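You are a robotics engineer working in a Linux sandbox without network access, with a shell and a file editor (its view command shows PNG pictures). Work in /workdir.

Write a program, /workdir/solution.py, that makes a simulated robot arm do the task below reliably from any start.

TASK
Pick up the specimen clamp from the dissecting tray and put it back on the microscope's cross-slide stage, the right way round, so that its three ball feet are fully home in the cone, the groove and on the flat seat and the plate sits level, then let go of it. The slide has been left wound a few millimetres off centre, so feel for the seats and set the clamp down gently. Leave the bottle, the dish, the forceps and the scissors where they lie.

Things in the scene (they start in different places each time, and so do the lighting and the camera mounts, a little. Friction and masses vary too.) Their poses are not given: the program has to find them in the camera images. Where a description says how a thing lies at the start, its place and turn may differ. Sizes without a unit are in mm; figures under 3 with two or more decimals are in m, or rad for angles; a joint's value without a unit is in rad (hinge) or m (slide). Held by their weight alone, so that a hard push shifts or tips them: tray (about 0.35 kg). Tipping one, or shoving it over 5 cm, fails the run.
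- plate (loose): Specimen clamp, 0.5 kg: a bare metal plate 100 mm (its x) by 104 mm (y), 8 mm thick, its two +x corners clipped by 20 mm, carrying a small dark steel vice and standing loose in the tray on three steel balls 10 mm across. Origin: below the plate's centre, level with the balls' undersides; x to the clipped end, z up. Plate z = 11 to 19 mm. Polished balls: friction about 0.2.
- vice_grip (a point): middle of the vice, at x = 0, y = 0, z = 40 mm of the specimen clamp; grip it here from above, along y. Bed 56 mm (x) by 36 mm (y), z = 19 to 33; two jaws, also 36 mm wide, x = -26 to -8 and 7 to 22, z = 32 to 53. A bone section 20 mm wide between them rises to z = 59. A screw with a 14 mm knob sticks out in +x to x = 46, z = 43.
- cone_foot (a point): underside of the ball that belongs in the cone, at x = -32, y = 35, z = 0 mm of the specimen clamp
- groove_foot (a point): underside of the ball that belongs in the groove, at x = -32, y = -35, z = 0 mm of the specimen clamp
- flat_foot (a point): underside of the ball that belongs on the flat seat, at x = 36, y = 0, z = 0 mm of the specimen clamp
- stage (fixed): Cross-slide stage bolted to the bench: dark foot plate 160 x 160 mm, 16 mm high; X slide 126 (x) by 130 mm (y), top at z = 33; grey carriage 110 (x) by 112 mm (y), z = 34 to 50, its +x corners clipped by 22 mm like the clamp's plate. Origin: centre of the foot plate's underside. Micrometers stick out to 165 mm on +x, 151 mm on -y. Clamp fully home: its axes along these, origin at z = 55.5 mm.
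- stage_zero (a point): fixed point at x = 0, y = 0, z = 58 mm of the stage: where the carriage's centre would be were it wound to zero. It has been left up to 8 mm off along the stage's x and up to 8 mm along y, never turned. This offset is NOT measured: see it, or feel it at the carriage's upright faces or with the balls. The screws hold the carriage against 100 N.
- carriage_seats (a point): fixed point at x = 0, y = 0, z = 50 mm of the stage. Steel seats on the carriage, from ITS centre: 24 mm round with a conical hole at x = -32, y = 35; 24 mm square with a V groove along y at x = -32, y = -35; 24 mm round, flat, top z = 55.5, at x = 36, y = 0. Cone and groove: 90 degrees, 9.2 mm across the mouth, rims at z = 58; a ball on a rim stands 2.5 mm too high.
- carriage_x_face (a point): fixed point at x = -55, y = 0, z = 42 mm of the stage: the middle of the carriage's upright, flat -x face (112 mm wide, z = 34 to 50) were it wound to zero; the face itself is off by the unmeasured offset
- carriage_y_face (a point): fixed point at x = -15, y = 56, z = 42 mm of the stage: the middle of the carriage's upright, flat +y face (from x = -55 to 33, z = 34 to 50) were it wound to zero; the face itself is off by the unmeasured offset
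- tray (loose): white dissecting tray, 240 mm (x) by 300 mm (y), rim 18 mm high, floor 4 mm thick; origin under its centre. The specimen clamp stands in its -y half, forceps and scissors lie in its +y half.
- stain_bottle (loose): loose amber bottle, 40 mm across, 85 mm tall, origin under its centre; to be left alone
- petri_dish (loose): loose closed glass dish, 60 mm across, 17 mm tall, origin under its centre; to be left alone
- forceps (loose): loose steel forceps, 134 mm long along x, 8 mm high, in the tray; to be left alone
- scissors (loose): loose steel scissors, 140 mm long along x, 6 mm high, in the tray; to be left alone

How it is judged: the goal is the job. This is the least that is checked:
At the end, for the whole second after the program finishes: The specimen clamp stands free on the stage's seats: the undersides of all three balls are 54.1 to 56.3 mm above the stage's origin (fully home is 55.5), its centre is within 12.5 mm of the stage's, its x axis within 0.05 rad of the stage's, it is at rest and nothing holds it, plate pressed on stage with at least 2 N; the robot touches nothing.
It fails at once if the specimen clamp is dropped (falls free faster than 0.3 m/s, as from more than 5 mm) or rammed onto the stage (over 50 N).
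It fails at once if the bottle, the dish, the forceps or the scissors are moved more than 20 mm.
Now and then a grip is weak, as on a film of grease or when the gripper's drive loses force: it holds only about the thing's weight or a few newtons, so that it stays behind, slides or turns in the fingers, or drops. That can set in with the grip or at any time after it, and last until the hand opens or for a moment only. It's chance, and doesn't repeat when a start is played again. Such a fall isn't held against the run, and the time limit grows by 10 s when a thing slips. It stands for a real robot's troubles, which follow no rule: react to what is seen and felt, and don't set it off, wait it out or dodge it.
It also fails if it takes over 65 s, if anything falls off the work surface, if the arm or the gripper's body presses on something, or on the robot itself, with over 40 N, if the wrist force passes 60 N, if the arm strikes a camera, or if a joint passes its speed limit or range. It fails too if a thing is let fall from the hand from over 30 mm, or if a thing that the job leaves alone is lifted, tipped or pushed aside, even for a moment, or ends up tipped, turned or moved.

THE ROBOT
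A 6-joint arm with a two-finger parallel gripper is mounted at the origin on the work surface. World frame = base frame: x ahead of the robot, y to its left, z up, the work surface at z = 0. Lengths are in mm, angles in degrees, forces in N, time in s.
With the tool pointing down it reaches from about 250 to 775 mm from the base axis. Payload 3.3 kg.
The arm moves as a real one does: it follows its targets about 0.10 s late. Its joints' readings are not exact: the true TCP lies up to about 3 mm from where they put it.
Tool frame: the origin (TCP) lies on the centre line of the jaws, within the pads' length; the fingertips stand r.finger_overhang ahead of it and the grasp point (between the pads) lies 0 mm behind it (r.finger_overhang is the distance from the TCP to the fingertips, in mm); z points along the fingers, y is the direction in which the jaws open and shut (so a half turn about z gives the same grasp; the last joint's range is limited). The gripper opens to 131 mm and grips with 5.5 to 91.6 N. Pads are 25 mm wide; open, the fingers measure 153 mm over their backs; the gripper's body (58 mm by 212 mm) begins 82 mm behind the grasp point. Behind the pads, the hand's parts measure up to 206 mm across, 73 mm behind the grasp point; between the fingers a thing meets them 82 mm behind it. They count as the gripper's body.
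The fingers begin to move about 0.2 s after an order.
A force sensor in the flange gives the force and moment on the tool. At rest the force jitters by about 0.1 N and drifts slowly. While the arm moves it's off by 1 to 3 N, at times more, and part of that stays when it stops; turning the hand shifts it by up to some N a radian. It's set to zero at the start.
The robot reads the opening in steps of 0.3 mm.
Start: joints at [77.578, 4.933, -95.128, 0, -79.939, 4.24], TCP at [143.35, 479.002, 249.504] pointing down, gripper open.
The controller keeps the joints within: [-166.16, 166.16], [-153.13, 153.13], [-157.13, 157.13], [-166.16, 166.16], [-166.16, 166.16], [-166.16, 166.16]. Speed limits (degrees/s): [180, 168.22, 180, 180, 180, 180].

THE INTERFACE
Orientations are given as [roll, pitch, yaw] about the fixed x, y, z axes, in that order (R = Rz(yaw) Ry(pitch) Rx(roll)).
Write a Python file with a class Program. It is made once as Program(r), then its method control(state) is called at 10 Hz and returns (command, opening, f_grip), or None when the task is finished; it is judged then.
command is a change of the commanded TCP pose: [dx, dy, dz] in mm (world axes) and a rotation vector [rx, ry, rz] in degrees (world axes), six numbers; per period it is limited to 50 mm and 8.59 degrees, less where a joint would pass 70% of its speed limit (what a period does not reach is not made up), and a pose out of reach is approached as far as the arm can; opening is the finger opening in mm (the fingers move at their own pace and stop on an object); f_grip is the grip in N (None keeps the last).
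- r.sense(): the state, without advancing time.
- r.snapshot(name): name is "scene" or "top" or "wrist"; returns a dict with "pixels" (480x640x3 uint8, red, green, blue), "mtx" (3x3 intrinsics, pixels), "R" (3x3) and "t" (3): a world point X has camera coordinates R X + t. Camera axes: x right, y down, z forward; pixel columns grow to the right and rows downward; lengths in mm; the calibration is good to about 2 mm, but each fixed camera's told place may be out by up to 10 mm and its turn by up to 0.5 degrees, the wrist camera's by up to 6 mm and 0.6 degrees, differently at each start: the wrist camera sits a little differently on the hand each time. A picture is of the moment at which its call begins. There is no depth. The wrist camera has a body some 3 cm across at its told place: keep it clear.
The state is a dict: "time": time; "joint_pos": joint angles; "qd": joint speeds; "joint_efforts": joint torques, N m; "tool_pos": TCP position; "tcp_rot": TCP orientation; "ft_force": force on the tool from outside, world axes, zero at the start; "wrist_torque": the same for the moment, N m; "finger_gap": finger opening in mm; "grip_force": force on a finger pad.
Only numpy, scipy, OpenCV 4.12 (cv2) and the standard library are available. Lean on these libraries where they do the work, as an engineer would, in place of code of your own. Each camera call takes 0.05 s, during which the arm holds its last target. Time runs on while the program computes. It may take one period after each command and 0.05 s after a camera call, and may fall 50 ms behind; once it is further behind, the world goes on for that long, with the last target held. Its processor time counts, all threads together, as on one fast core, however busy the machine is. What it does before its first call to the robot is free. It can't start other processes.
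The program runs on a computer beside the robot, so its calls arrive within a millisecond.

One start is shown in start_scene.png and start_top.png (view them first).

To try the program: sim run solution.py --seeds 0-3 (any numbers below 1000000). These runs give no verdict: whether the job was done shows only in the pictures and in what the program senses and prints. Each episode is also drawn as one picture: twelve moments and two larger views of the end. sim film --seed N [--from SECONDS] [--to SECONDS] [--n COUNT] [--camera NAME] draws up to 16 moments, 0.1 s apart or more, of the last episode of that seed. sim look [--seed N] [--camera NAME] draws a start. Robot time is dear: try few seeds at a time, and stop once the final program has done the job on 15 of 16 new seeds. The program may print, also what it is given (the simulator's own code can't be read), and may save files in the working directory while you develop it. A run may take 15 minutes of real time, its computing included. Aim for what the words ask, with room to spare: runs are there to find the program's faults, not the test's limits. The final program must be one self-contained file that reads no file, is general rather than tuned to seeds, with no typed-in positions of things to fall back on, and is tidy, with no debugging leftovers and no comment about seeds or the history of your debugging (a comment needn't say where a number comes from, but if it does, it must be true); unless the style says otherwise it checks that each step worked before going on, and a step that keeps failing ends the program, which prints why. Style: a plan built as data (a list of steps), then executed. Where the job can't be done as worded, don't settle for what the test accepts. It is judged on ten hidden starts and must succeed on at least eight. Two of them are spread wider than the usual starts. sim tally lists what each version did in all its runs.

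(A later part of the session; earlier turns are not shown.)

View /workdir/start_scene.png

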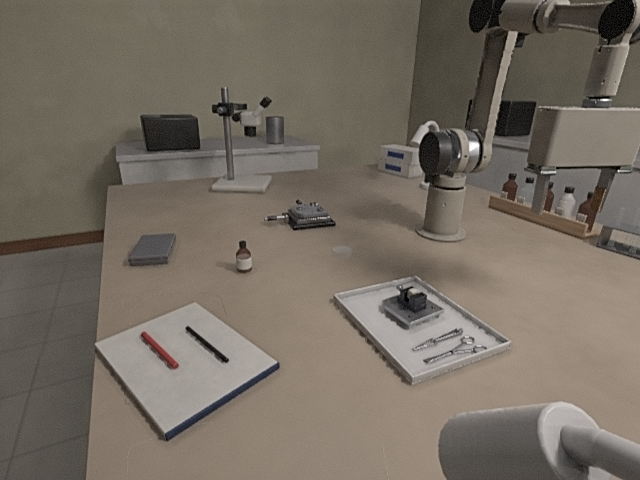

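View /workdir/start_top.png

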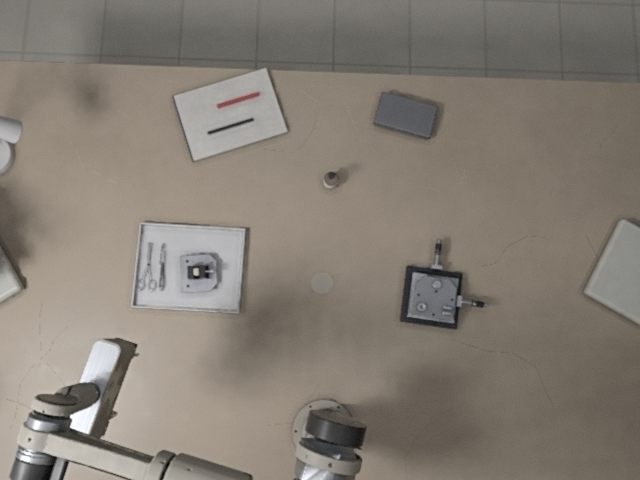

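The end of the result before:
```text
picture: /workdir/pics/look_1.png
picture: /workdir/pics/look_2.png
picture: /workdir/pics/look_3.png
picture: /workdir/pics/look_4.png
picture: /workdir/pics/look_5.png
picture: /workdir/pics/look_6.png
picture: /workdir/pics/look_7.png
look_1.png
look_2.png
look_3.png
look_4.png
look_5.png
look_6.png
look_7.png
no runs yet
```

```bash
cd /workdir; python3 -c "
import cv2,numpy as np
I=[cv2.imread(f'pics/look_{i}.png') for i in range(1,7)]
print(I[0].shape)
cv2.imwrite('m.png',np.vstack([np.hstack(I[i:i+2]) for i in (0,2,4)]))"
```

View /workdir/m.png

View /workdir/pics/look_7.png

```text
(480, 640, 3)
```

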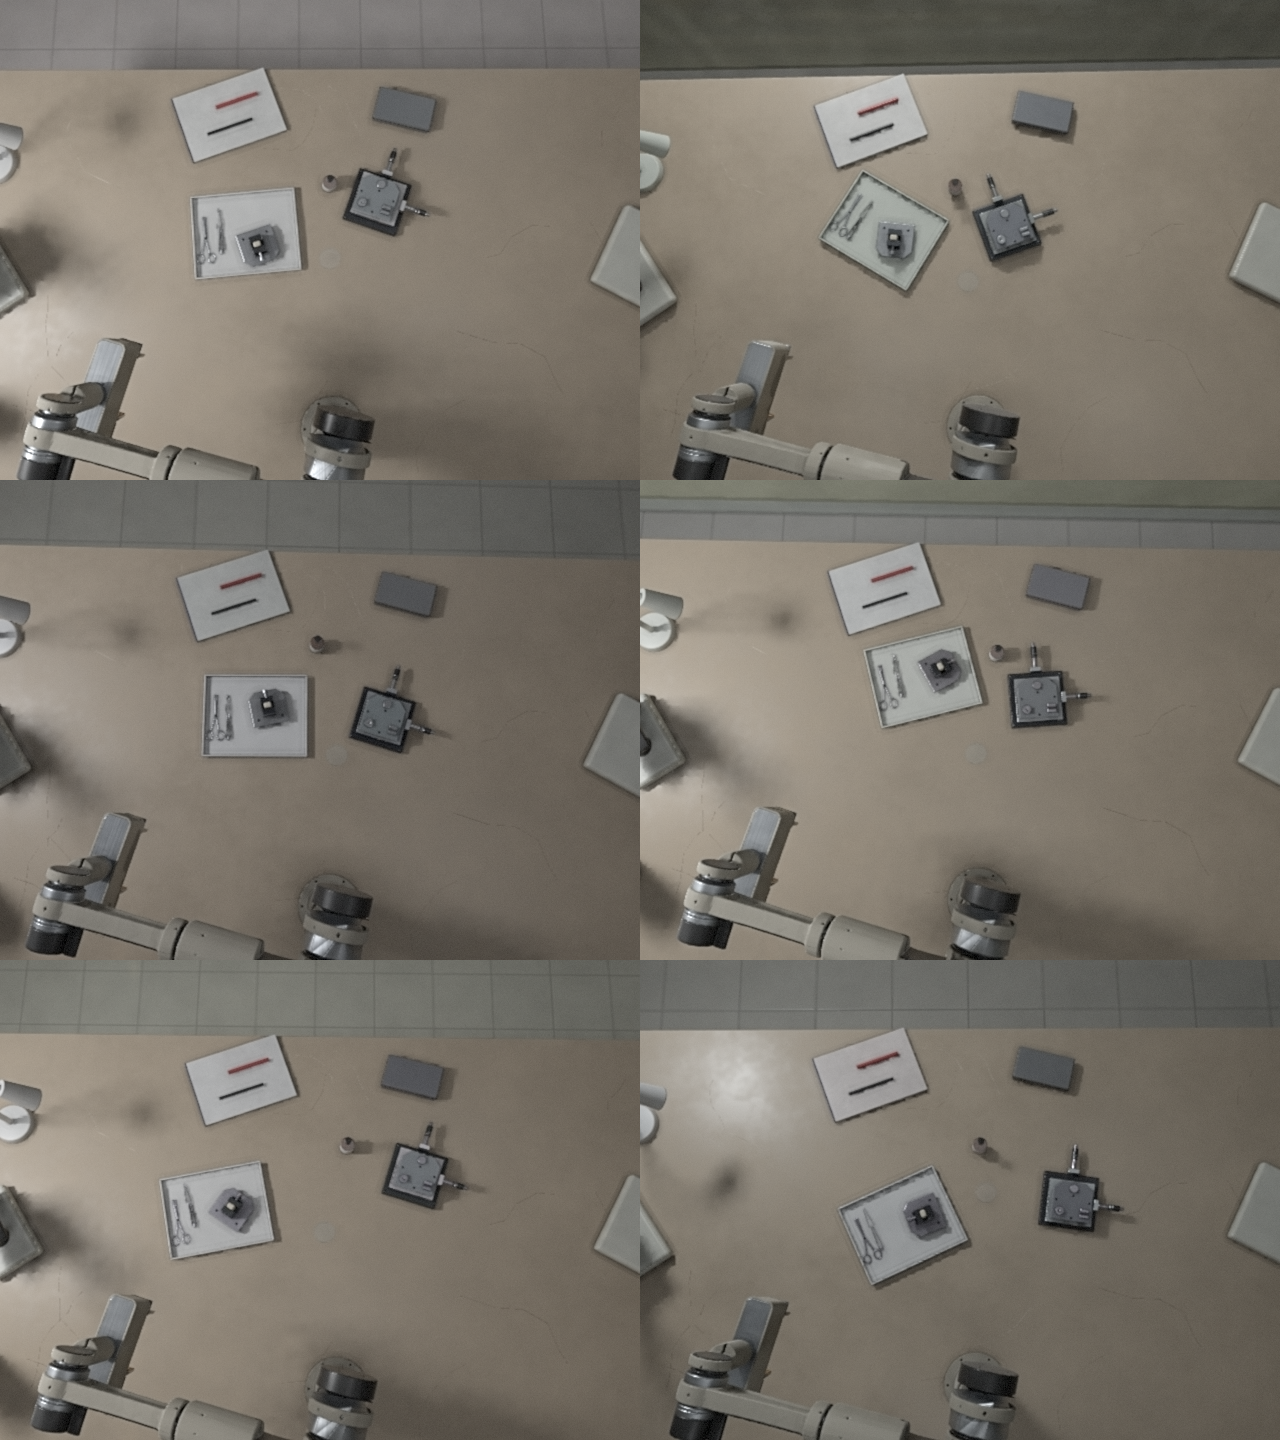

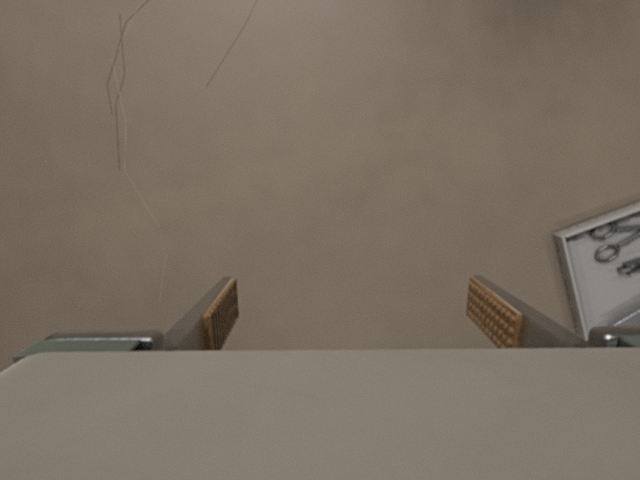

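```bash
cd /workdir; mkdir -p d; cat > probe0.py <<'E'
import numpy as np,pickle,time
np.set_printoptions(precision=3,suppress=True)
class Program:
    def __init__(s,r):
        st=r.sense(); print(st, r.finger_overhang, [a for a in dir(r) if a[0]!='_'])
        d={n:r.snapshot(n) for n in('top','scene','wrist')}
        for n,c in d.items(): print(n,c['mtx'],c['R'],-np.array(c['R']).T@c['t'],c.keys())
        d['st']=st
        pickle.dump(d,open('d/p0_%d.pkl'%int(d['top']['pixels'].sum()),'wb'))
    def control(s,st): return None
E
sim run probe0.py --seeds 0-1; ls d
```

```text
seed 0: ran (1.45 s)
  peaks (forces smoothed over 0.04 s; joint_speed as a share of its limit): {'wrist_N': 0.03, 'joint_speed': 0.0}
  printed:
    {'time': 0.0, 'joint_pos': array([ 77.577,   4.955, -95.154,   0.007, -79.939,   4.237]), 'qd': array([ 0.108, -0.06 , -0.197, -0.111, -0.196,  0.007]), 'joint_efforts': array([  0.005, -28.356,  19.115,  -0.967,   0.002,   0.003]), 'tool_pos': array([143.278, 478.811, 249.099]), 'tcp_rot': array([-179.997,    0.048,   73.339]), 'ft_force': array([0., 0., 0.]), 'wrist_torque': array([-0., -0.,  0.]), 'grip_force': 0.0, 'finger_gap': 131.13} 11.0 ['PlanningError', 'finger_overhang', 'sense', 'snapshot']
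    top [[530.989   0.    311.904]
     [  0.    530.989 245.236]
     [  0.      0.      1.   ]] [[-0.01  -1.     0.001]
     [-0.988  0.01  -0.157]
     [ 0.157 -0.002 -0.988]] [ 270.815   58.794 1510.298] dict_keys(['pixels', 'mtx', 'R', 't'])
    scene [[377.408   0.    323.578]
     [  0.    377.408 240.98 ]
     [  0.      0.      1.   ]] [[-0.889  0.458  0.011]
     [ 0.182  0.376 -0.908]
     [-0.42  -0.805 -0.418]] [929.449 927.35  500.012] dict_keys(['pixels', 'mtx', 'R', 't'])
    wrist [[338.053   0.    322.528]
     [  0.    338.053 243.162]
     [  0.      0.      1.   ]] [[ 0.958 -0.287  0.001]
     [-0.279 -0.929  0.243]
     [-0.069 -0.233 -0.97 ]] [150.569 553.562 423.169] dict_keys(['pixels', 'mtx', 'R', 't'])
seed 1: ran (1.45 s)
  peaks (forces smoothed over 0.04 s; joint_speed as a share of its limit): {'wrist_N': 0.03, 'joint_speed': 0.0}
  printed:
    {'time': 0.0, 'joint_pos': array([ 77.579,   4.956, -95.156,   0.005, -79.939,   4.241]), 'qd': array([-0.036,  0.041, -0.166, -0.033,  0.203,  0.188]), 'joint_efforts': array([  0.006, -28.365,  19.118,  -0.966,   0.01 ,   0.006]), 'tool_pos': array([143.271, 478.8  , 249.071]), 'tcp_rot': array([-179.998,    0.051,   73.337]), 'ft_force': array([0., 0., 0.]), 'wrist_torque': array([0.005, 0.003, 0.002]), 'grip_force': 0.0, 'finger_gap': 131.13} 11.0 ['PlanningError', 'finger_overhang', 'sense', 'snapshot']
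    top [[530.989   0.    311.904]
     [  0.    530.989 245.236]
     [  0.      0.      1.   ]] [[-0.02  -1.    -0.008]
     [-0.986  0.021 -0.164]
     [ 0.164  0.004 -0.986]] [ 248.362   70.876 1528.181] dict_keys(['pixels', 'mtx', 'R', 't'])
    scene [[377.408   0.    323.578]
     [  0.    377.408 240.98 ]
     [  0.      0.      1.   ]] [[-0.882  0.471  0.007]
     [ 0.184  0.357 -0.916]
     [-0.434 -0.807 -0.401]] [933.973 907.105 457.807] dict_keys(['pixels', 'mtx', 'R', 't'])
    wrist [[338.053   0.    322.528]
     [  0.    338.053 243.162]
     [  0.      0.      1.   ]] [[ 0.958 -0.287  0.001]
     [-0.279 -0.929  0.243]
     [-0.069 -0.233 -0.97 ]] [150.578 553.558 423.165] dict_keys(['pixels', 'mtx', 'R', 't'])
2 run
p0_106739111.pkl
p0_115235558.pkl
```

```bash
cd /workdir; cat > v.py <<'E'
import cv2,numpy as np,pickle,glob
out=[]
for f in sorted(glob.glob('d/p0*')):
    c=pickle.load(open(f,'rb'))['top']
    K,R,t=c['mtx'],c['R'],c['t']
    s=0.7
    A=np.array([[0,-s,800],[-s,0,450],[0,0,30.]])
    H=K@(R@A+np.outer(t,[0,0,1]))
    out.append(cv2.warpPerspective(c['pixels'][...,::-1],H,(1300,620),flags=cv2.WARP_INVERSE_MAP|cv2.INTER_CUBIC))
cv2.imwrite('m.png',np.vstack(out))
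E
python3 v.py; mkdir -p tops; for s in $(seq 6 29); do f=$(sim look --seed $s --camera top | cut -d' ' -f2); cp $f tops/$s.png; done; for s in 0 1 2 3 4 5; do cp pics/look_$((s+1)).png tops/$s.png; done
python3 -c "
import cv2,numpy as np
I=[cv2.imread(f'tops/{i}.png')[110:370,100:520] for i in range(6,30)]
cv2.imwrite('m2.png',np.vstack([np.hstack(I[i:i+4]) for i in range(0,24,4)]))"
```

View /workdir/m.png

View /workdir/m2.png

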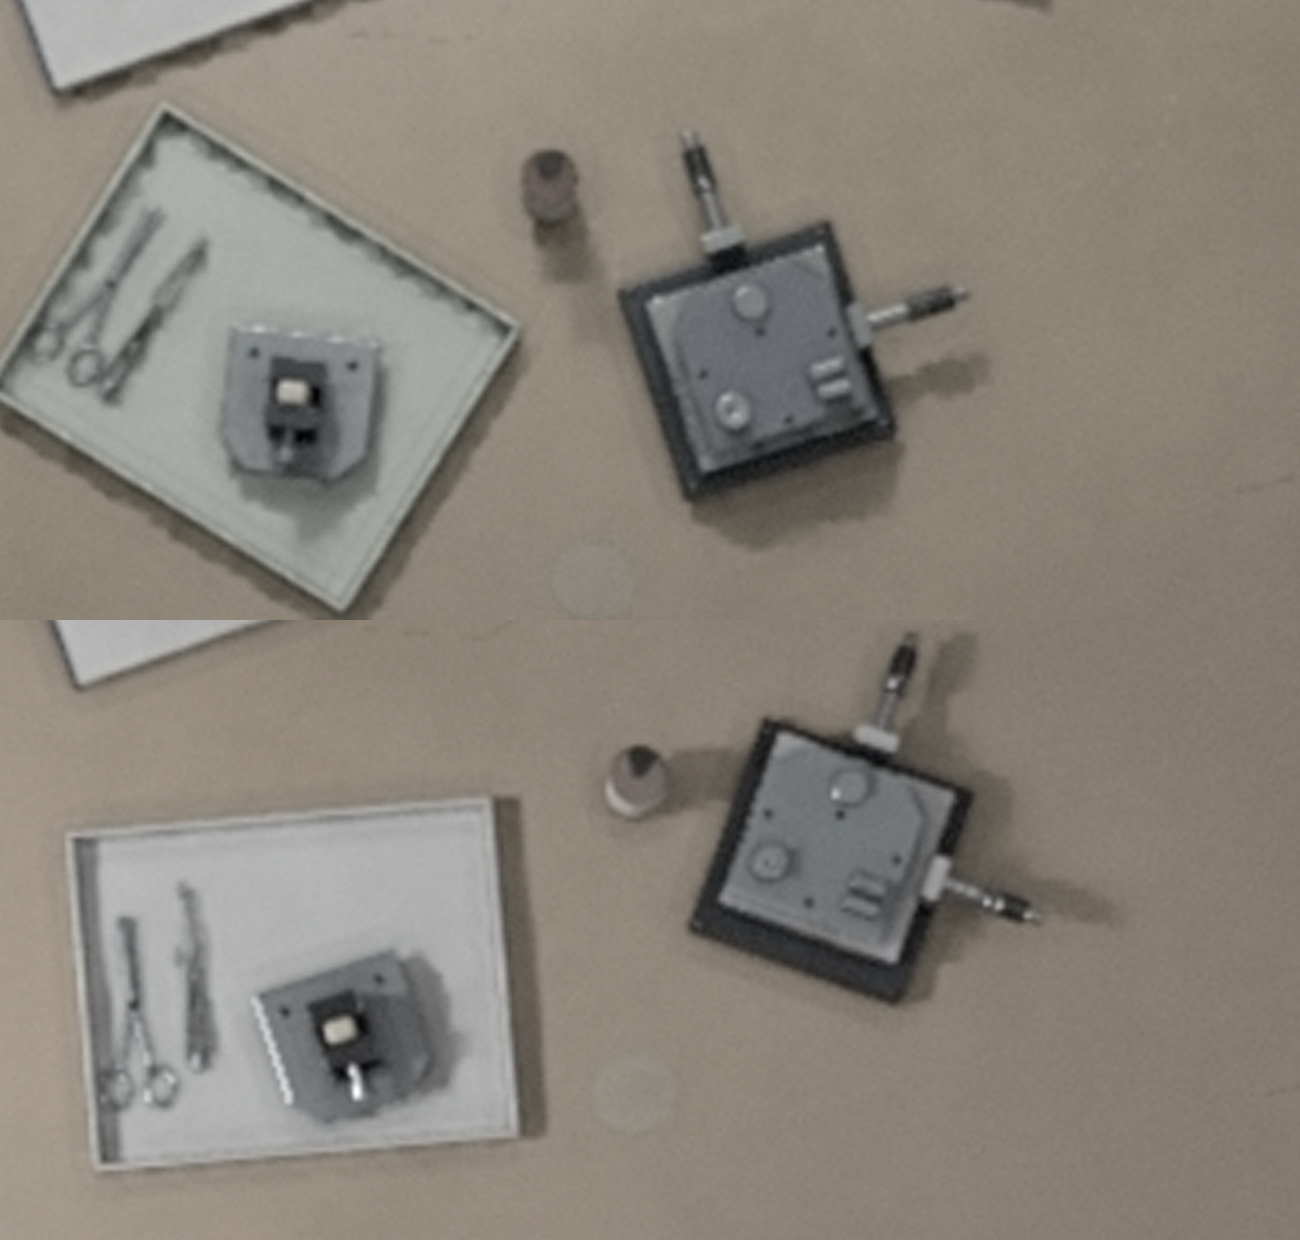

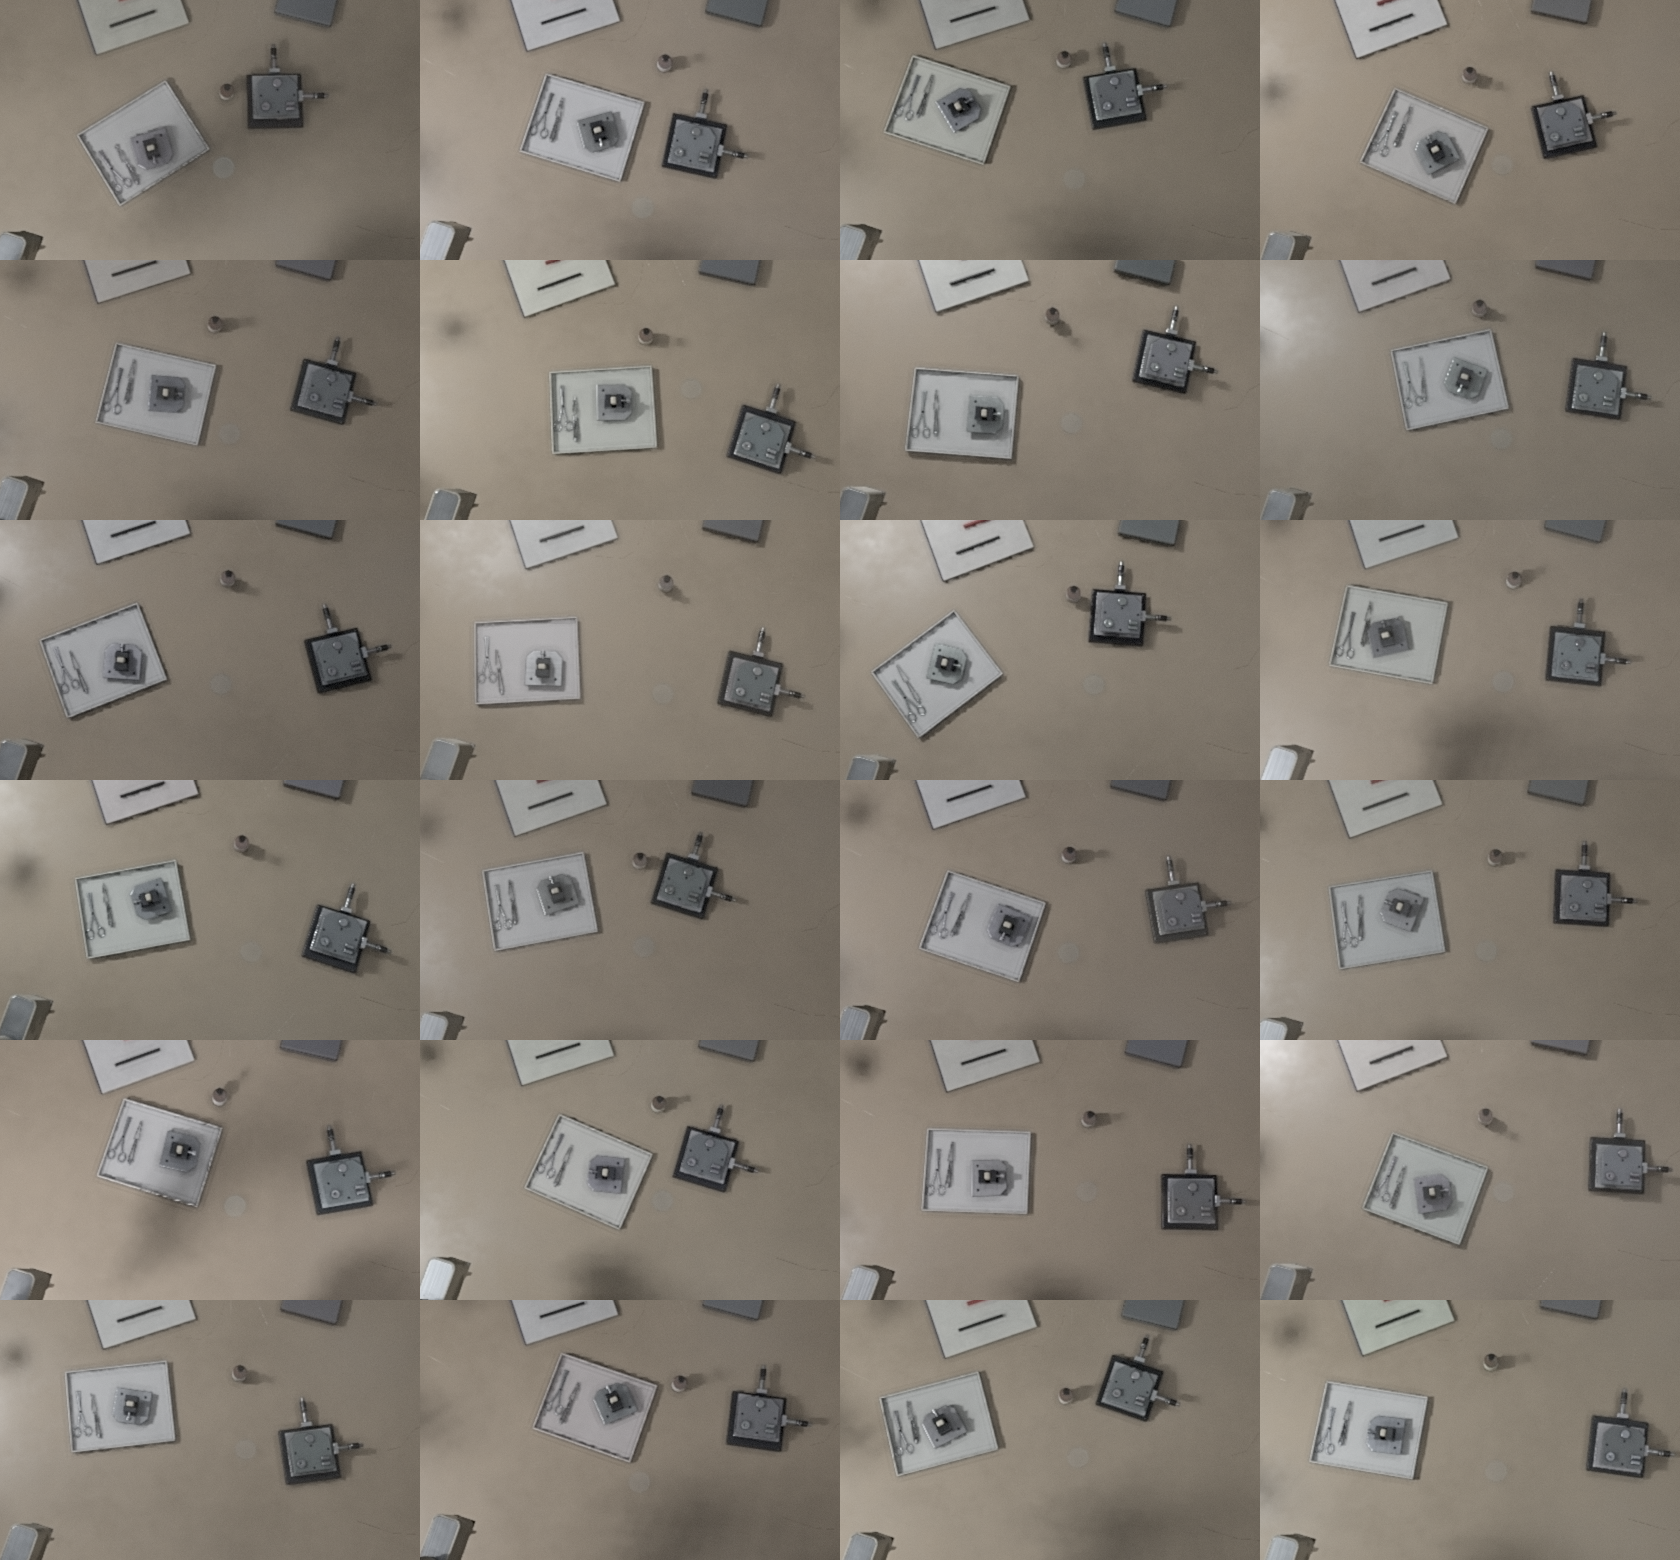

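```bash
cd /workdir; cat > top.py <<'E'
import cv2,numpy as np
CELL=2.5
def rot2(a): return np.array([[np.cos(a),-np.sin(a)],[np.sin(a),np.cos(a)]])
def box(x0,x1,y0,y1): return np.array([[x0,y0],[x1,y0],[x1,y1],[x0,y1]],float)
def disc(x,y,r,n=24):
    a=np.arange(n)*2*np.pi/n
    return np.c_[x+r*np.cos(a),y+r*np.sin(a)]
def clipped(hx,hy,c): return np.array([[-hx,-hy],[hx-c,-hy],[hx,c-hy],[hx,hy-c],[hx-c,hy],[-hx,hy]],float)
class Map:
    def __init__(s,shot,z,corner=(150,-650),size=(700,1300),cell=CELL):
        s.corner=np.array(corner,float); s.cell=cell
        A=np.array([[cell,0,corner[0]],[0,cell,corner[1]],[0,0,z]])
        H=shot['mtx']@(shot['R']@A+np.outer(shot['t'],[0,0,1]))
        s.rgb=cv2.warpPerspective(shot['pixels'],H,(int(size[0]/cell),int(size[1]/cell)),flags=cv2.WARP_INVERSE_MAP|cv2.INTER_LINEAR,borderMode=cv2.BORDER_REPLICATE).astype(np.float32)
        s.grey=np.log(s.rgb.mean(2)+10)
    def xy(s,col,row): return s.corner+s.cell*np.array([col,row])
def draw(layers,bg,half,yaw,cell):
    n=int(half/cell);k=4
    im=np.full(((2*n+1)*k,)*2,bg,np.float32)
    for poly,v in layers:
        p=(poly@rot2(yaw).T/cell+n+.5)*k-.5
        cv2.fillPoly(im,[np.round(p).astype(np.int32)],v)
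    return np.log(cv2.GaussianBlur(cv2.resize(im,None,fx=1/k,fy=1/k,interpolation=cv2.INTER_AREA),(0,0),.7)+10),n
def match(m,look,step):
    best=(-1,)
    for yaw in np.radians(np.arange(-180,180,step)):
        T,n=draw(*look,yaw,m.cell)
        _,v,_,l=cv2.minMaxLoc(cv2.matchTemplate(m.grey,T,cv2.TM_CCOEFF_NORMED))
        if v>best[0]: best=(v,m.xy(l[0]+n,l[1]+n),yaw)
    return best
STAGE=([(box(-80,80,-80,80),45),(box(-63,63,-65,65),115),(box(72,86,-14,14),150),(box(-14,14,-86,-72),150),(box(125,155,-7,7),45),(box(-7,7,-141,-111),45)],125,160)
CLAMP=([(clipped(50,52,20),115),(box(-28,28,-18,18),45),(box(-8,7,-10,10),190),(box(28,46,-5,5),140),(disc(-32,35,3.5),45),(disc(-32,-35,3.5),45)],150,62)
BOTTLE=([(disc(0,0,20),85),(disc(3,0,10),45)],130,35)
if __name__=='__main__':
    import pickle,glob,time
    c=pickle.load(open(sorted(glob.glob('d/p0*'))[1],'rb'))['top']
    out=[];o2=[]
    for i in range(30):
        c['pixels']=cv2.imread(f'tops/{i}.png')[...,::-1].copy()
        t=time.time()
        m=Map(c,30)
        rs=[match(m,STAGE,6),match(m,CLAMP,10)]
        print(i,[(round(r[0],2),r[1],round(np.degrees(r[2]))) for r in rs],time.time()-t)
        im=m.rgb[...,::-1].astype(np.uint8).copy()
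        for r in rs:
            p=(r[1]-m.corner)/CELL
            cv2.arrowedLine(im,tuple(p.astype(int)),tuple((p+rot2(r[2])[:,0]*30).astype(int)),(0,0,255),1)
        out.append(im[90:450,20:240])
        L=np.log(m.rgb+5); ch=cv2.GaussianBlur(L[...,0]-L[...,2],(0,0),1.2); c2=cv2.GaussianBlur(L[...,0]-L[...,1],(0,0),1.2)
        o2.append(np.clip(np.dstack([ch*600,ch*600,c2*1200]),0,255).astype(np.uint8)[90:450,20:240])
    cv2.imwrite('m.png',np.vstack([np.hstack(out[i:i+8]) for i in (0,8,16,22)]))
    cv2.imwrite('m2.png',np.vstack([np.hstack(o2[i:i+8]) for i in (0,8,16,22)]))
E
python3 top.py
```

View /workdir/m.png

View /workdir/m2.png

```text
0 [(0.76, array([ 637.5, -135. ]), -18), (0.74, array([510., 210.]), -160)] 0.21772336959838867
1 [(0.74, array([ 557.5, -100. ]), 18), (0.68, array([670. ,  42.5]), 10)] 0.20203208923339844
2 [(0.82, array([ 525. , -147.5]), -18), (0.74, array([565., 180.]), 10)] 0.20405197143554688
3 [(0.75, array([ 580., -190.]), 6), (0.75, array([677.5,  85. ]), -60)] 0.2072467803955078
4 [(0.78, array([ 595. , -242.5]), -18), (0.69, array([505. , 282.5]), 150)] 0.19457149505615234
5 [(0.77, array([ 515. , -277.5]), -12), (0.78, array([482.5, 137.5]), 110)] 0.19316482543945312
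6 [(0.75, array([ 615., -125.]), 0), (0.76, array([472.5, 227.5]), -170)] 0.19400596618652344
7 [(0.83, array([ 477.5, -120. ]), -12), (0.76, array([522.5, 152.5]), -170)] 0.18694186210632324
8 [(0.72, array([ 617.5, -125. ]), 12), (0.73, array([592.5, 320. ]), -60)] 0.19115257263183594
9 [(0.79, array([ 535., -205.]), 12), (0.76, array([467.5, 160. ]), 30)] 0.1931610107421875
10 [(0.8, array([ 517.5, -262.5]), -18), (0.75, array([515., 185.]), 80)] 0.19318413734436035
11 [(0.8, array([ 377.5, -305. ]), -18), (0.74, array([492.5, 107.5]), 90)] 0.19379806518554688
12 [(0.78, array([ 602.5, -267.5]), -12), (0.67, array([457.5, 245. ]), 90)] 0.19158196449279785
13 [(0.8, array([ 522.5, -297.5]), -12), (0.7, array([757.5,  25. ]), 30)] 0.19103407859802246
14 [(0.83, array([ 492.5, -300. ]), 12), (0.68, array([727.5,   0. ]), 20)] 0.19208526611328125
15 [(0.78, array([ 425. , -277.5]), -18), (0.69, array([710., -50.]), 10)] 0.1940302848815918
16 [(0.74, array([ 620. , -132.5]), -6), (0.61, array([487.5, 355. ]), 80)] 0.19576311111450195
17 [(0.85, array([ 502.5, -237.5]), -6), (0.68, array([567.5, 300. ]), -160)] 0.19457077980041504
18 [(0.7, array([ 445. , -297.5]), -18), (0.68, array([630. , 587.5]), -10)] 0.1980578899383545
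19 [(0.82, array([592.5, -95. ]), -18), (0.65, array([577.5, 270. ]), 20)] 0.196058988571167
20 [(0.73, array([ 517.5, -300. ]), 6), (0.76, array([480., 180.]), 150)] 0.20509767532348633
21 [(0.83, array([ 555. , -257.5]), -6), (0.69, array([672.5, -25. ]), 50)] 0.20272445678710938
22 [(0.75, array([ 485., -305.]), 12), (0.78, array([582.5, 147.5]), 80)] 0.1951451301574707
23 [(0.8, array([ 557.5, -157.5]), -18), (0.8, array([515. , 132.5]), 80)] 0.19524574279785156
24 [(0.81, array([ 430. , -332.5]), 0), (0.76, array([505. , 237.5]), 90)] 0.19319820404052734
25 [(0.8, array([ 530. , -357.5]), -6), (0.71, array([460. , 167.5]), 100)] 0.19695830345153809
26 [(0.77, array([ 455., -220.]), 6), (0.72, array([682.5, -35. ]), 40)] 0.19707822799682617
27 [(0.76, array([ 550., -300.]), -6), (0.81, array([610., 105.]), 30)] 0.1979527473449707
28 [(0.79, array([ 642.5, -167.5]), -18), (0.7, array([545., 370.]), 30)] 0.19450902938842773
29 [(0.74, array([ 470., -355.]), -6), (0.69, array([720., -15.]), 60)] 0.1952683925628662
```

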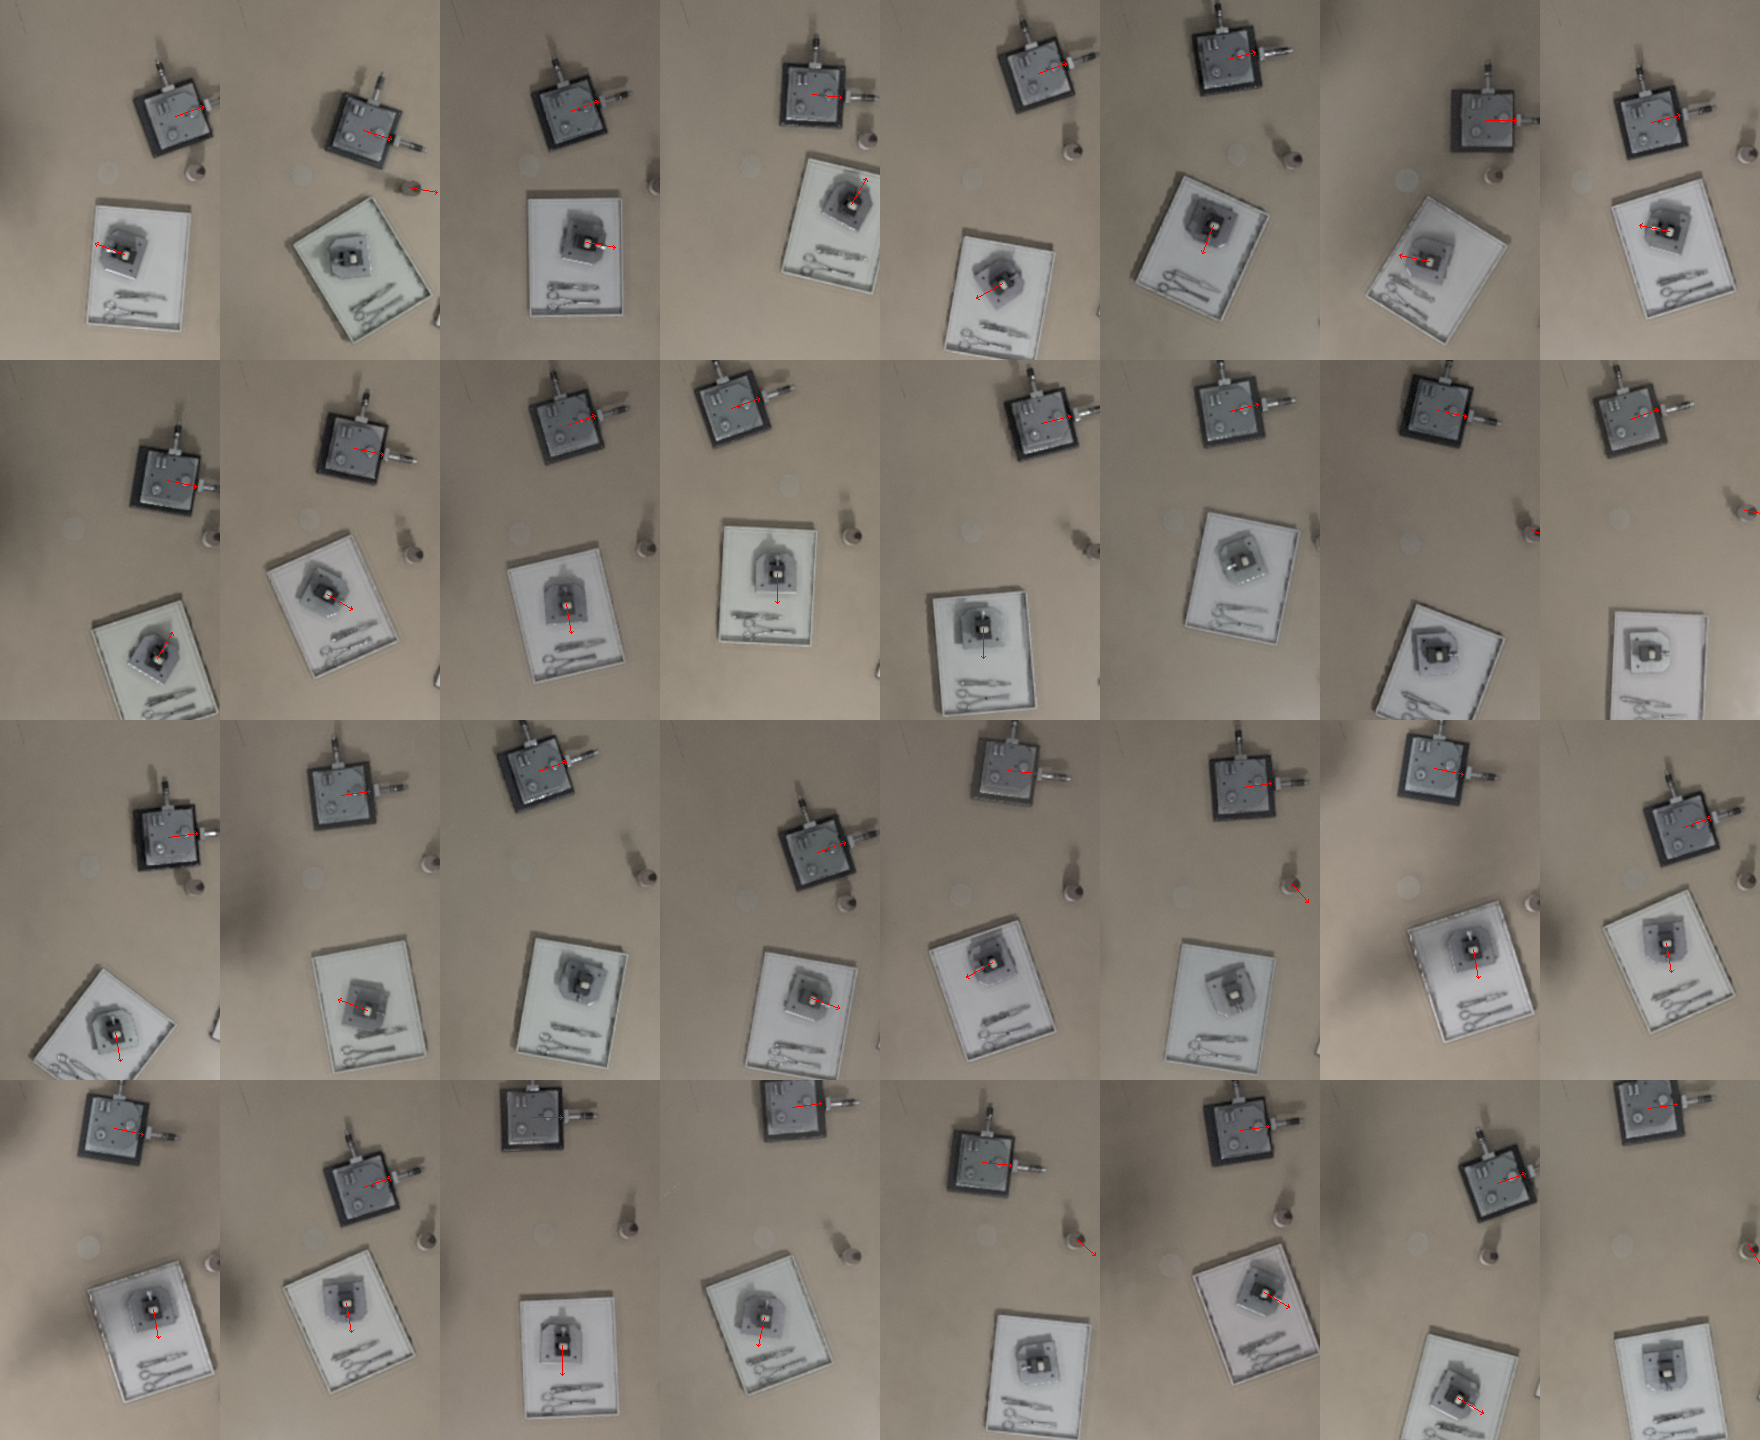

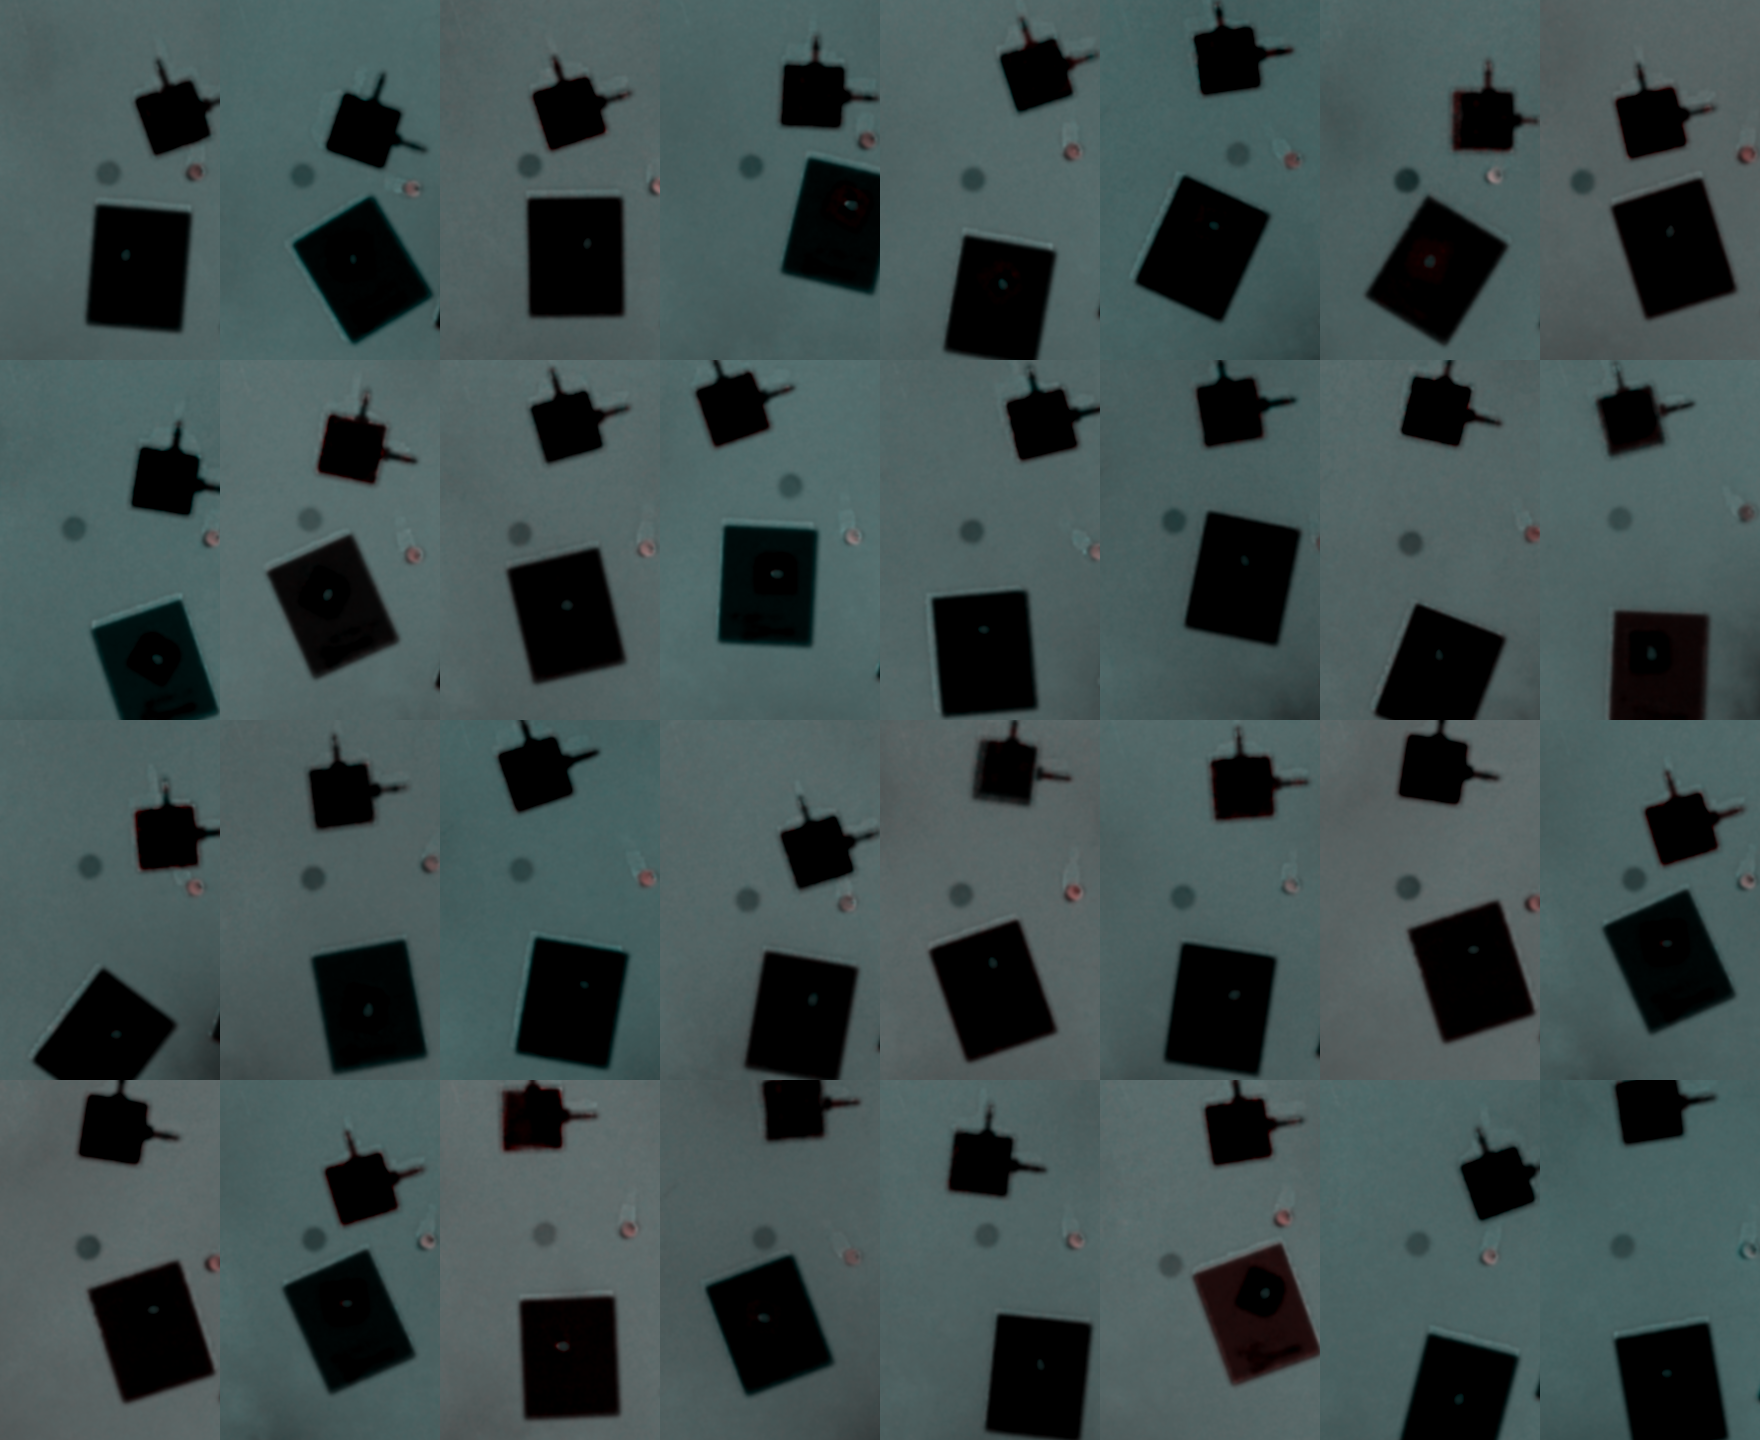

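```bash
cd /workdir; cat > top2.py <<'E'
from top import *
def ring_mean(im,r0,r1,cell=CELL):
    n=int(r1/cell); d=np.hypot(*np.mgrid[-n:n+1,-n:n+1])*cell
    k=((d>=r0)&(d<=r1)).astype(np.float32)
    return cv2.filter2D(im,-1,k/k.sum())
def peak(m,sc):
    _,v,_,l=cv2.minMaxLoc(sc); s2=sc.copy(); cv2.circle(s2,l,18,-9,-1)
    return round(v,3),round(float(s2.max()),3),m.xy(*l)
def bone(c):
    m=Map(c,60); L=np.log(m.rgb+5); w=L[...,0]-L[...,2]
    a=ring_mean(m.grey,0,6)-ring_mean(m.grey,13,20); b=ring_mean(w,0,7)-ring_mean(w,16,40)
    return peak(m,np.minimum(a,8*b))
def bottle(c):
    m=Map(c,60); L=np.log(m.rgb+5); w=L[...,0]-L[...,1]
    a=ring_mean(m.grey,26,36)-ring_mean(m.grey,0,18); b=ring_mean(w,0,18)-np.median(w)
    return peak(m,np.minimum(a,8*b))
def dish(c):
    m=Map(c,10); L=np.log(m.rgb+5); w=L[...,0]-L[...,2]
    T,n=draw([(disc(0,0,30),0)],1,38,0,CELL)
    return peak(m,np.pad(cv2.matchTemplate(cv2.GaussianBlur(w,(0,0),1),T,cv2.TM_CCOEFF_NORMED),n))
if __name__=='__main__':
    import pickle,glob,time
    c=pickle.load(open(sorted(glob.glob('d/p0*'))[1],'rb'))['top']
    for i in range(30):
        c['pixels']=cv2.imread(f'tops/{i}.png')[...,::-1].copy()
        print(i,bone(c),bottle(c),dish(c))
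E
python3 top2.py
(sed '/^if __name__/,$d' top.py; sed '1d;/^if __name__/,$d' top2.py; cat <<'E'
import pickle
from scipy.spatial.transform import Rotation as Rot
np.set_printoptions(precision=2,suppress=True)
class Program:
    def __init__(s,r):
        s.r=r; s.st=r.sense(); s.p=np.array(s.st['tool_pos']); s.yaw=s.st['tcp_rot'][2]; s.g=s.run(); s.log=[]
    def control(s,st):
        s.st=st; s.log.append((s.p.copy(),s.yaw,st)); return next(s.g,None)
    def move(s,p,yaw):
        p0,y0=s.p.copy(),s.yaw; p=np.array(p,float)
        n=int(max(np.linalg.norm(p-p0)/25,abs(yaw-y0)/5,5))+1
        for i in range(1,n+1):
            u=i/n;u=u*u*(3-2*u); q=p0+(p-p0)*u; y=y0+(yaw-y0)*u
            c=np.r_[q-s.p,0,0,y-s.yaw]; s.p,s.yaw=q,y
            yield c,131,None
        for i in range(4): yield np.zeros(6),131,None
    def run(s):
        top=s.r.snapshot('top'); _,sp,sy=match(Map(top,30),STAGE,6); cp=bone(top)[2]; sy=np.degrees(sy)
        sh=[]
        for name,p,y,z,back in [('c',cp,70,130,25),('c',cp,0,130,25),('c',cp,0,90,25),(0,cp,0,130,25),('s',sp,sy,130,25),('s',sp,sy,100,25),('s',sp,sy-70,130,25)]:
            yield from s.move(np.r_[p-back*rot2(np.radians(y))[:,0],z],y)
            if name: sh.append((name,s.r.sense(),s.r.snapshot('wrist'))); print(s.p,s.yaw,s.st['tool_pos'],s.st['tcp_rot'],s.st['ft_force'],s.st['joint_pos'])
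        pickle.dump(dict(top=top,sh=sh,log=s.log,sp=sp,sy=sy,cp=cp),open('d/p1_%d_%d.pkl'%tuple(cp),'wb'))
E
) > probe1.py; sim run probe1.py --seeds 15-16
```

```text
0 (0.849, 0.333, array([507.5, 207.5])) (0.044, 0.035, array([685., -30.])) (0.96, 0.772, array([472.5,   7.5]))
1 (0.877, 0.426, array([527.5, 217.5])) (0.138, 0.061, array([672.5,  45. ])) (0.969, 0.637, array([407.5,  12.5]))
2 (0.891, 0.339, array([560., 180.])) (0.237, 0.071, array([740.,  40.])) (0.971, 0.605, array([425. , -12.5]))
3 (0.797, 0.293, array([665.,  85.])) (0.062, 0.044, array([ 700., -105.])) (0.964, 0.769, array([430., -10.]))
4 (0.926, 0.283, array([500., 280.])) (0.103, 0.069, array([682.5, -40. ])) (0.962, 0.712, array([432.5,  22.5]))
5 (0.976, 0.352, array([480., 135.])) (0.098, 0.048, array([662.5, -27.5])) (0.963, 0.748, array([547.5, -42.5]))
6 (0.649, 0.242, array([467.5, 225. ])) (0.246, 0.063, array([627.5,  15. ])) (0.966, 0.599, array([417.5,  25. ]))
7 (0.777, 0.308, array([520. , 152.5])) (0.091, 0.058, array([715. , -37.5])) (0.961, 0.773, array([305. ,  27.5]))
8 (1.051, 0.296, array([587.5, 317.5])) (0.193, 0.055, array([725. ,  22.5])) (0.965, 0.672, array([385.,  -5.]))
9 (0.914, 0.305, array([462.5, 157.5])) (0.131, 0.058, array([677.5,  60. ])) (0.965, 0.739, array([425. , -27.5]))
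10 (0.839, 0.267, array([512.5, 185. ])) (0.216, 0.068, array([710. ,  47.5])) (0.966, 0.641, array([400. ,   7.5]))
11 (0.808, 0.287, array([487.5, 105. ])) (0.238, 0.07, array([675. ,  17.5])) (0.957, 0.651, array([ 527.5, -115. ]))
12 (0.844, 0.369, array([455. , 242.5])) (0.17, 0.058, array([735. ,  52.5])) (0.967, 0.638, array([430. ,   2.5]))
13 (0.727, 0.262, array([555.,  75.])) (0.087, 0.059, array([757.5,  37.5])) (0.959, 0.772, array([385., -25.]))
14 (0.921, 0.392, array([492.5, 307.5])) (0.105, 0.074, array([727.5,  10. ])) (0.967, 0.774, array([427.5,  32.5]))
15 (0.597, 0.265, array([475., 305.])) (0.064, 0.055, array([677.5, -67.5])) (0.97, 0.797, array([400., -30.]))
16 (0.814, 0.421, array([485. , 352.5])) (0.18, 0.108, array([680.,  -5.])) (0.964, 0.693, array([425., -60.]))
17 (0.664, 0.25, array([562.5, 295. ])) (0.086, 0.045, array([725., -65.])) (0.961, 0.711, array([432.5, -30. ]))
18 (0.885, 0.27, array([555. , 232.5])) (0.261, 0.063, array([710. , -27.5])) (0.963, 0.703, array([405. , -52.5]))
19 (0.591, 0.307, array([572.5, 267.5])) (0.08, 0.07, array([655. ,  -2.5])) (0.964, 0.657, array([420. ,  22.5]))
20 (0.907, 0.215, array([477.5, 180. ])) (0.173, 0.05, array([680. ,   7.5])) (0.967, 0.642, array([402.5,  10. ]))
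21 (0.697, 0.267, array([530. , 257.5])) (0.13, 0.066, array([672.5, -10. ])) (0.966, 0.565, array([407.5,  17.5]))
22 (0.997, 0.266, array([575. , 147.5])) (0.085, 0.047, array([735.,  35.])) (0.959, 0.755, array([422.5,  -7.5]))
23 (0.958, 0.327, array([512.5, 132.5])) (0.148, 0.057, array([710., -20.])) (0.965, 0.608, array([437.5, -30. ]))
24 (0.812, 0.341, array([502.5, 235. ])) (0.108, 0.074, array([667.5, -50. ])) (0.961, 0.663, array([462.5, -42.5]))
25 (0.701, 0.227, array([455. , 167.5])) (0.1, 0.058, array([675.,  15.])) (0.959, 0.777, array([462.5, -32.5]))
26 (0.76, 0.281, array([595. , 282.5])) (0.175, 0.085, array([682.5, -22.5])) (0.961, 0.662, array([470. , -37.5]))
27 (0.938, 0.257, array([602.5, 105. ])) (0.136, 0.061, array([652.5, -80. ])) (0.965, 0.716, array([377.5,  37.5]))
28 (0.773, 0.322, array([540., 365.])) (0.199, 0.03, array([617.5,  17.5])) (0.959, 0.616, array([447.5, -17.5]))
29 (0.895, 0.24, array([512.5, 305. ])) (0.067, 0.063, array([715., -35.])) (0.961, 0.66, array([407.5, -10. ]))
seed 15: ran (13.27 s, 0.12 s of it while the program computed)
  peaks (forces smoothed over 0.04 s; joint_speed as a share of its limit): {'wrist_N': 1.39, 'joint_speed': 0.4}
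  printed:
    [441.45 314.01 130.  ] 70.0 [441.37 314.05 130.99] [179.99  -0.03  70.  ] [-0.53  0.31  0.85] [ 39.34  15.83 -97.58   0.01 -66.56 -30.66]
    [425.  337.5 130. ] 0.0 [425.36 337.58 130.43] [-179.98   -0.02   -0.03] [ 0.78 -1.62  0.33] [ 42.34  16.06 -97.37   0.01 -66.55  42.36]
    [425.  337.5  90. ] 0.0 [424.93 337.64  89.87] [179.96   0.05   0.  ] [ 1.48 -1.84  0.73] [ 42.37  18.69 -99.48   0.01 -61.89  42.37]
    [ 388.05 -249.8   130.  ] -12.000000000000002 [ 387.95 -249.3   130.59] [-180.     -0.01  -11.99] [ 0.39 -1.87  0.62] [ -28.13    4.76 -110.49    0.01  -64.73  -16.15]
    [ 388.05 -249.8   100.  ] -12.000000000000002 [ 388.15 -249.42  100.12] [-179.98    0.04  -11.98] [ 0.23 -2.33  0.45] [ -28.13    7.03 -112.17    0.01  -60.84  -16.15]
    [ 409.02 -230.24  130.  ] -82.0 [ 408.75 -230.3   129.83] [179.99   0.01 -82.04] [-1.29 -4.08  0.03] [ -24.88    5.97 -109.29    0.01  -64.76   57.16]
seed 16: ran (13.07 s, 0.12 s of it while the program computed)
  peaks (forces smoothed over 0.04 s; joint_speed as a share of its limit): {'wrist_N': 1.37, 'joint_speed': 0.4}
  printed:
    [483.95 349.01 130.  ] 70.0 [483.76 348.98 130.63] [-179.99   -0.     69.99] [-0.38  0.18  0.34] [ 39.35  23.33 -87.87   0.01 -68.8  -30.64]
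    [467.5 372.5 130. ] 0.0 [467.99 372.61 130.47] [-179.96   -0.03   -0.03] [-2.96  1.26  0.17] [ 42.06  23.53 -87.63   0.01 -68.79  42.09]
    [467.5 372.5  90. ] 0.0 [467.43 372.62  89.87] [179.97   0.04   0.  ] [-3.18  1.56  0.33] [ 42.1   25.91 -89.71   0.01 -64.43  42.1 ]
    [ 597.64 -122.39  130.  ] -6.000000000000001 [ 597.53 -122.15  130.69] [-180.     -0.02   -6.  ] [-4.    2.65 -0.43] [ -8.08  25.14 -85.39   0.01 -69.44  -2.09]
    [ 597.64 -122.39  100.  ] -6.000000000000001 [ 597.64 -122.18  100.05] [-179.99    0.04   -6.  ] [-3.82  2.35  0.44] [ -8.08  26.9  -86.95   0.   -66.18  -2.08]
    [ 616.45 -100.74  130.  ] -76.0 [ 616.41 -100.86  130.14] [-179.98   -0.    -76.03] [-2.13  5.39 -0.44] [ -5.9   27.21 -82.6    0.01 -70.18  70.12]
seed 15 drawn, picture: /workdir/pics/film_4_15.png
seed 16 drawn, picture: /workdir/pics/film_4_16.png
2 run
```

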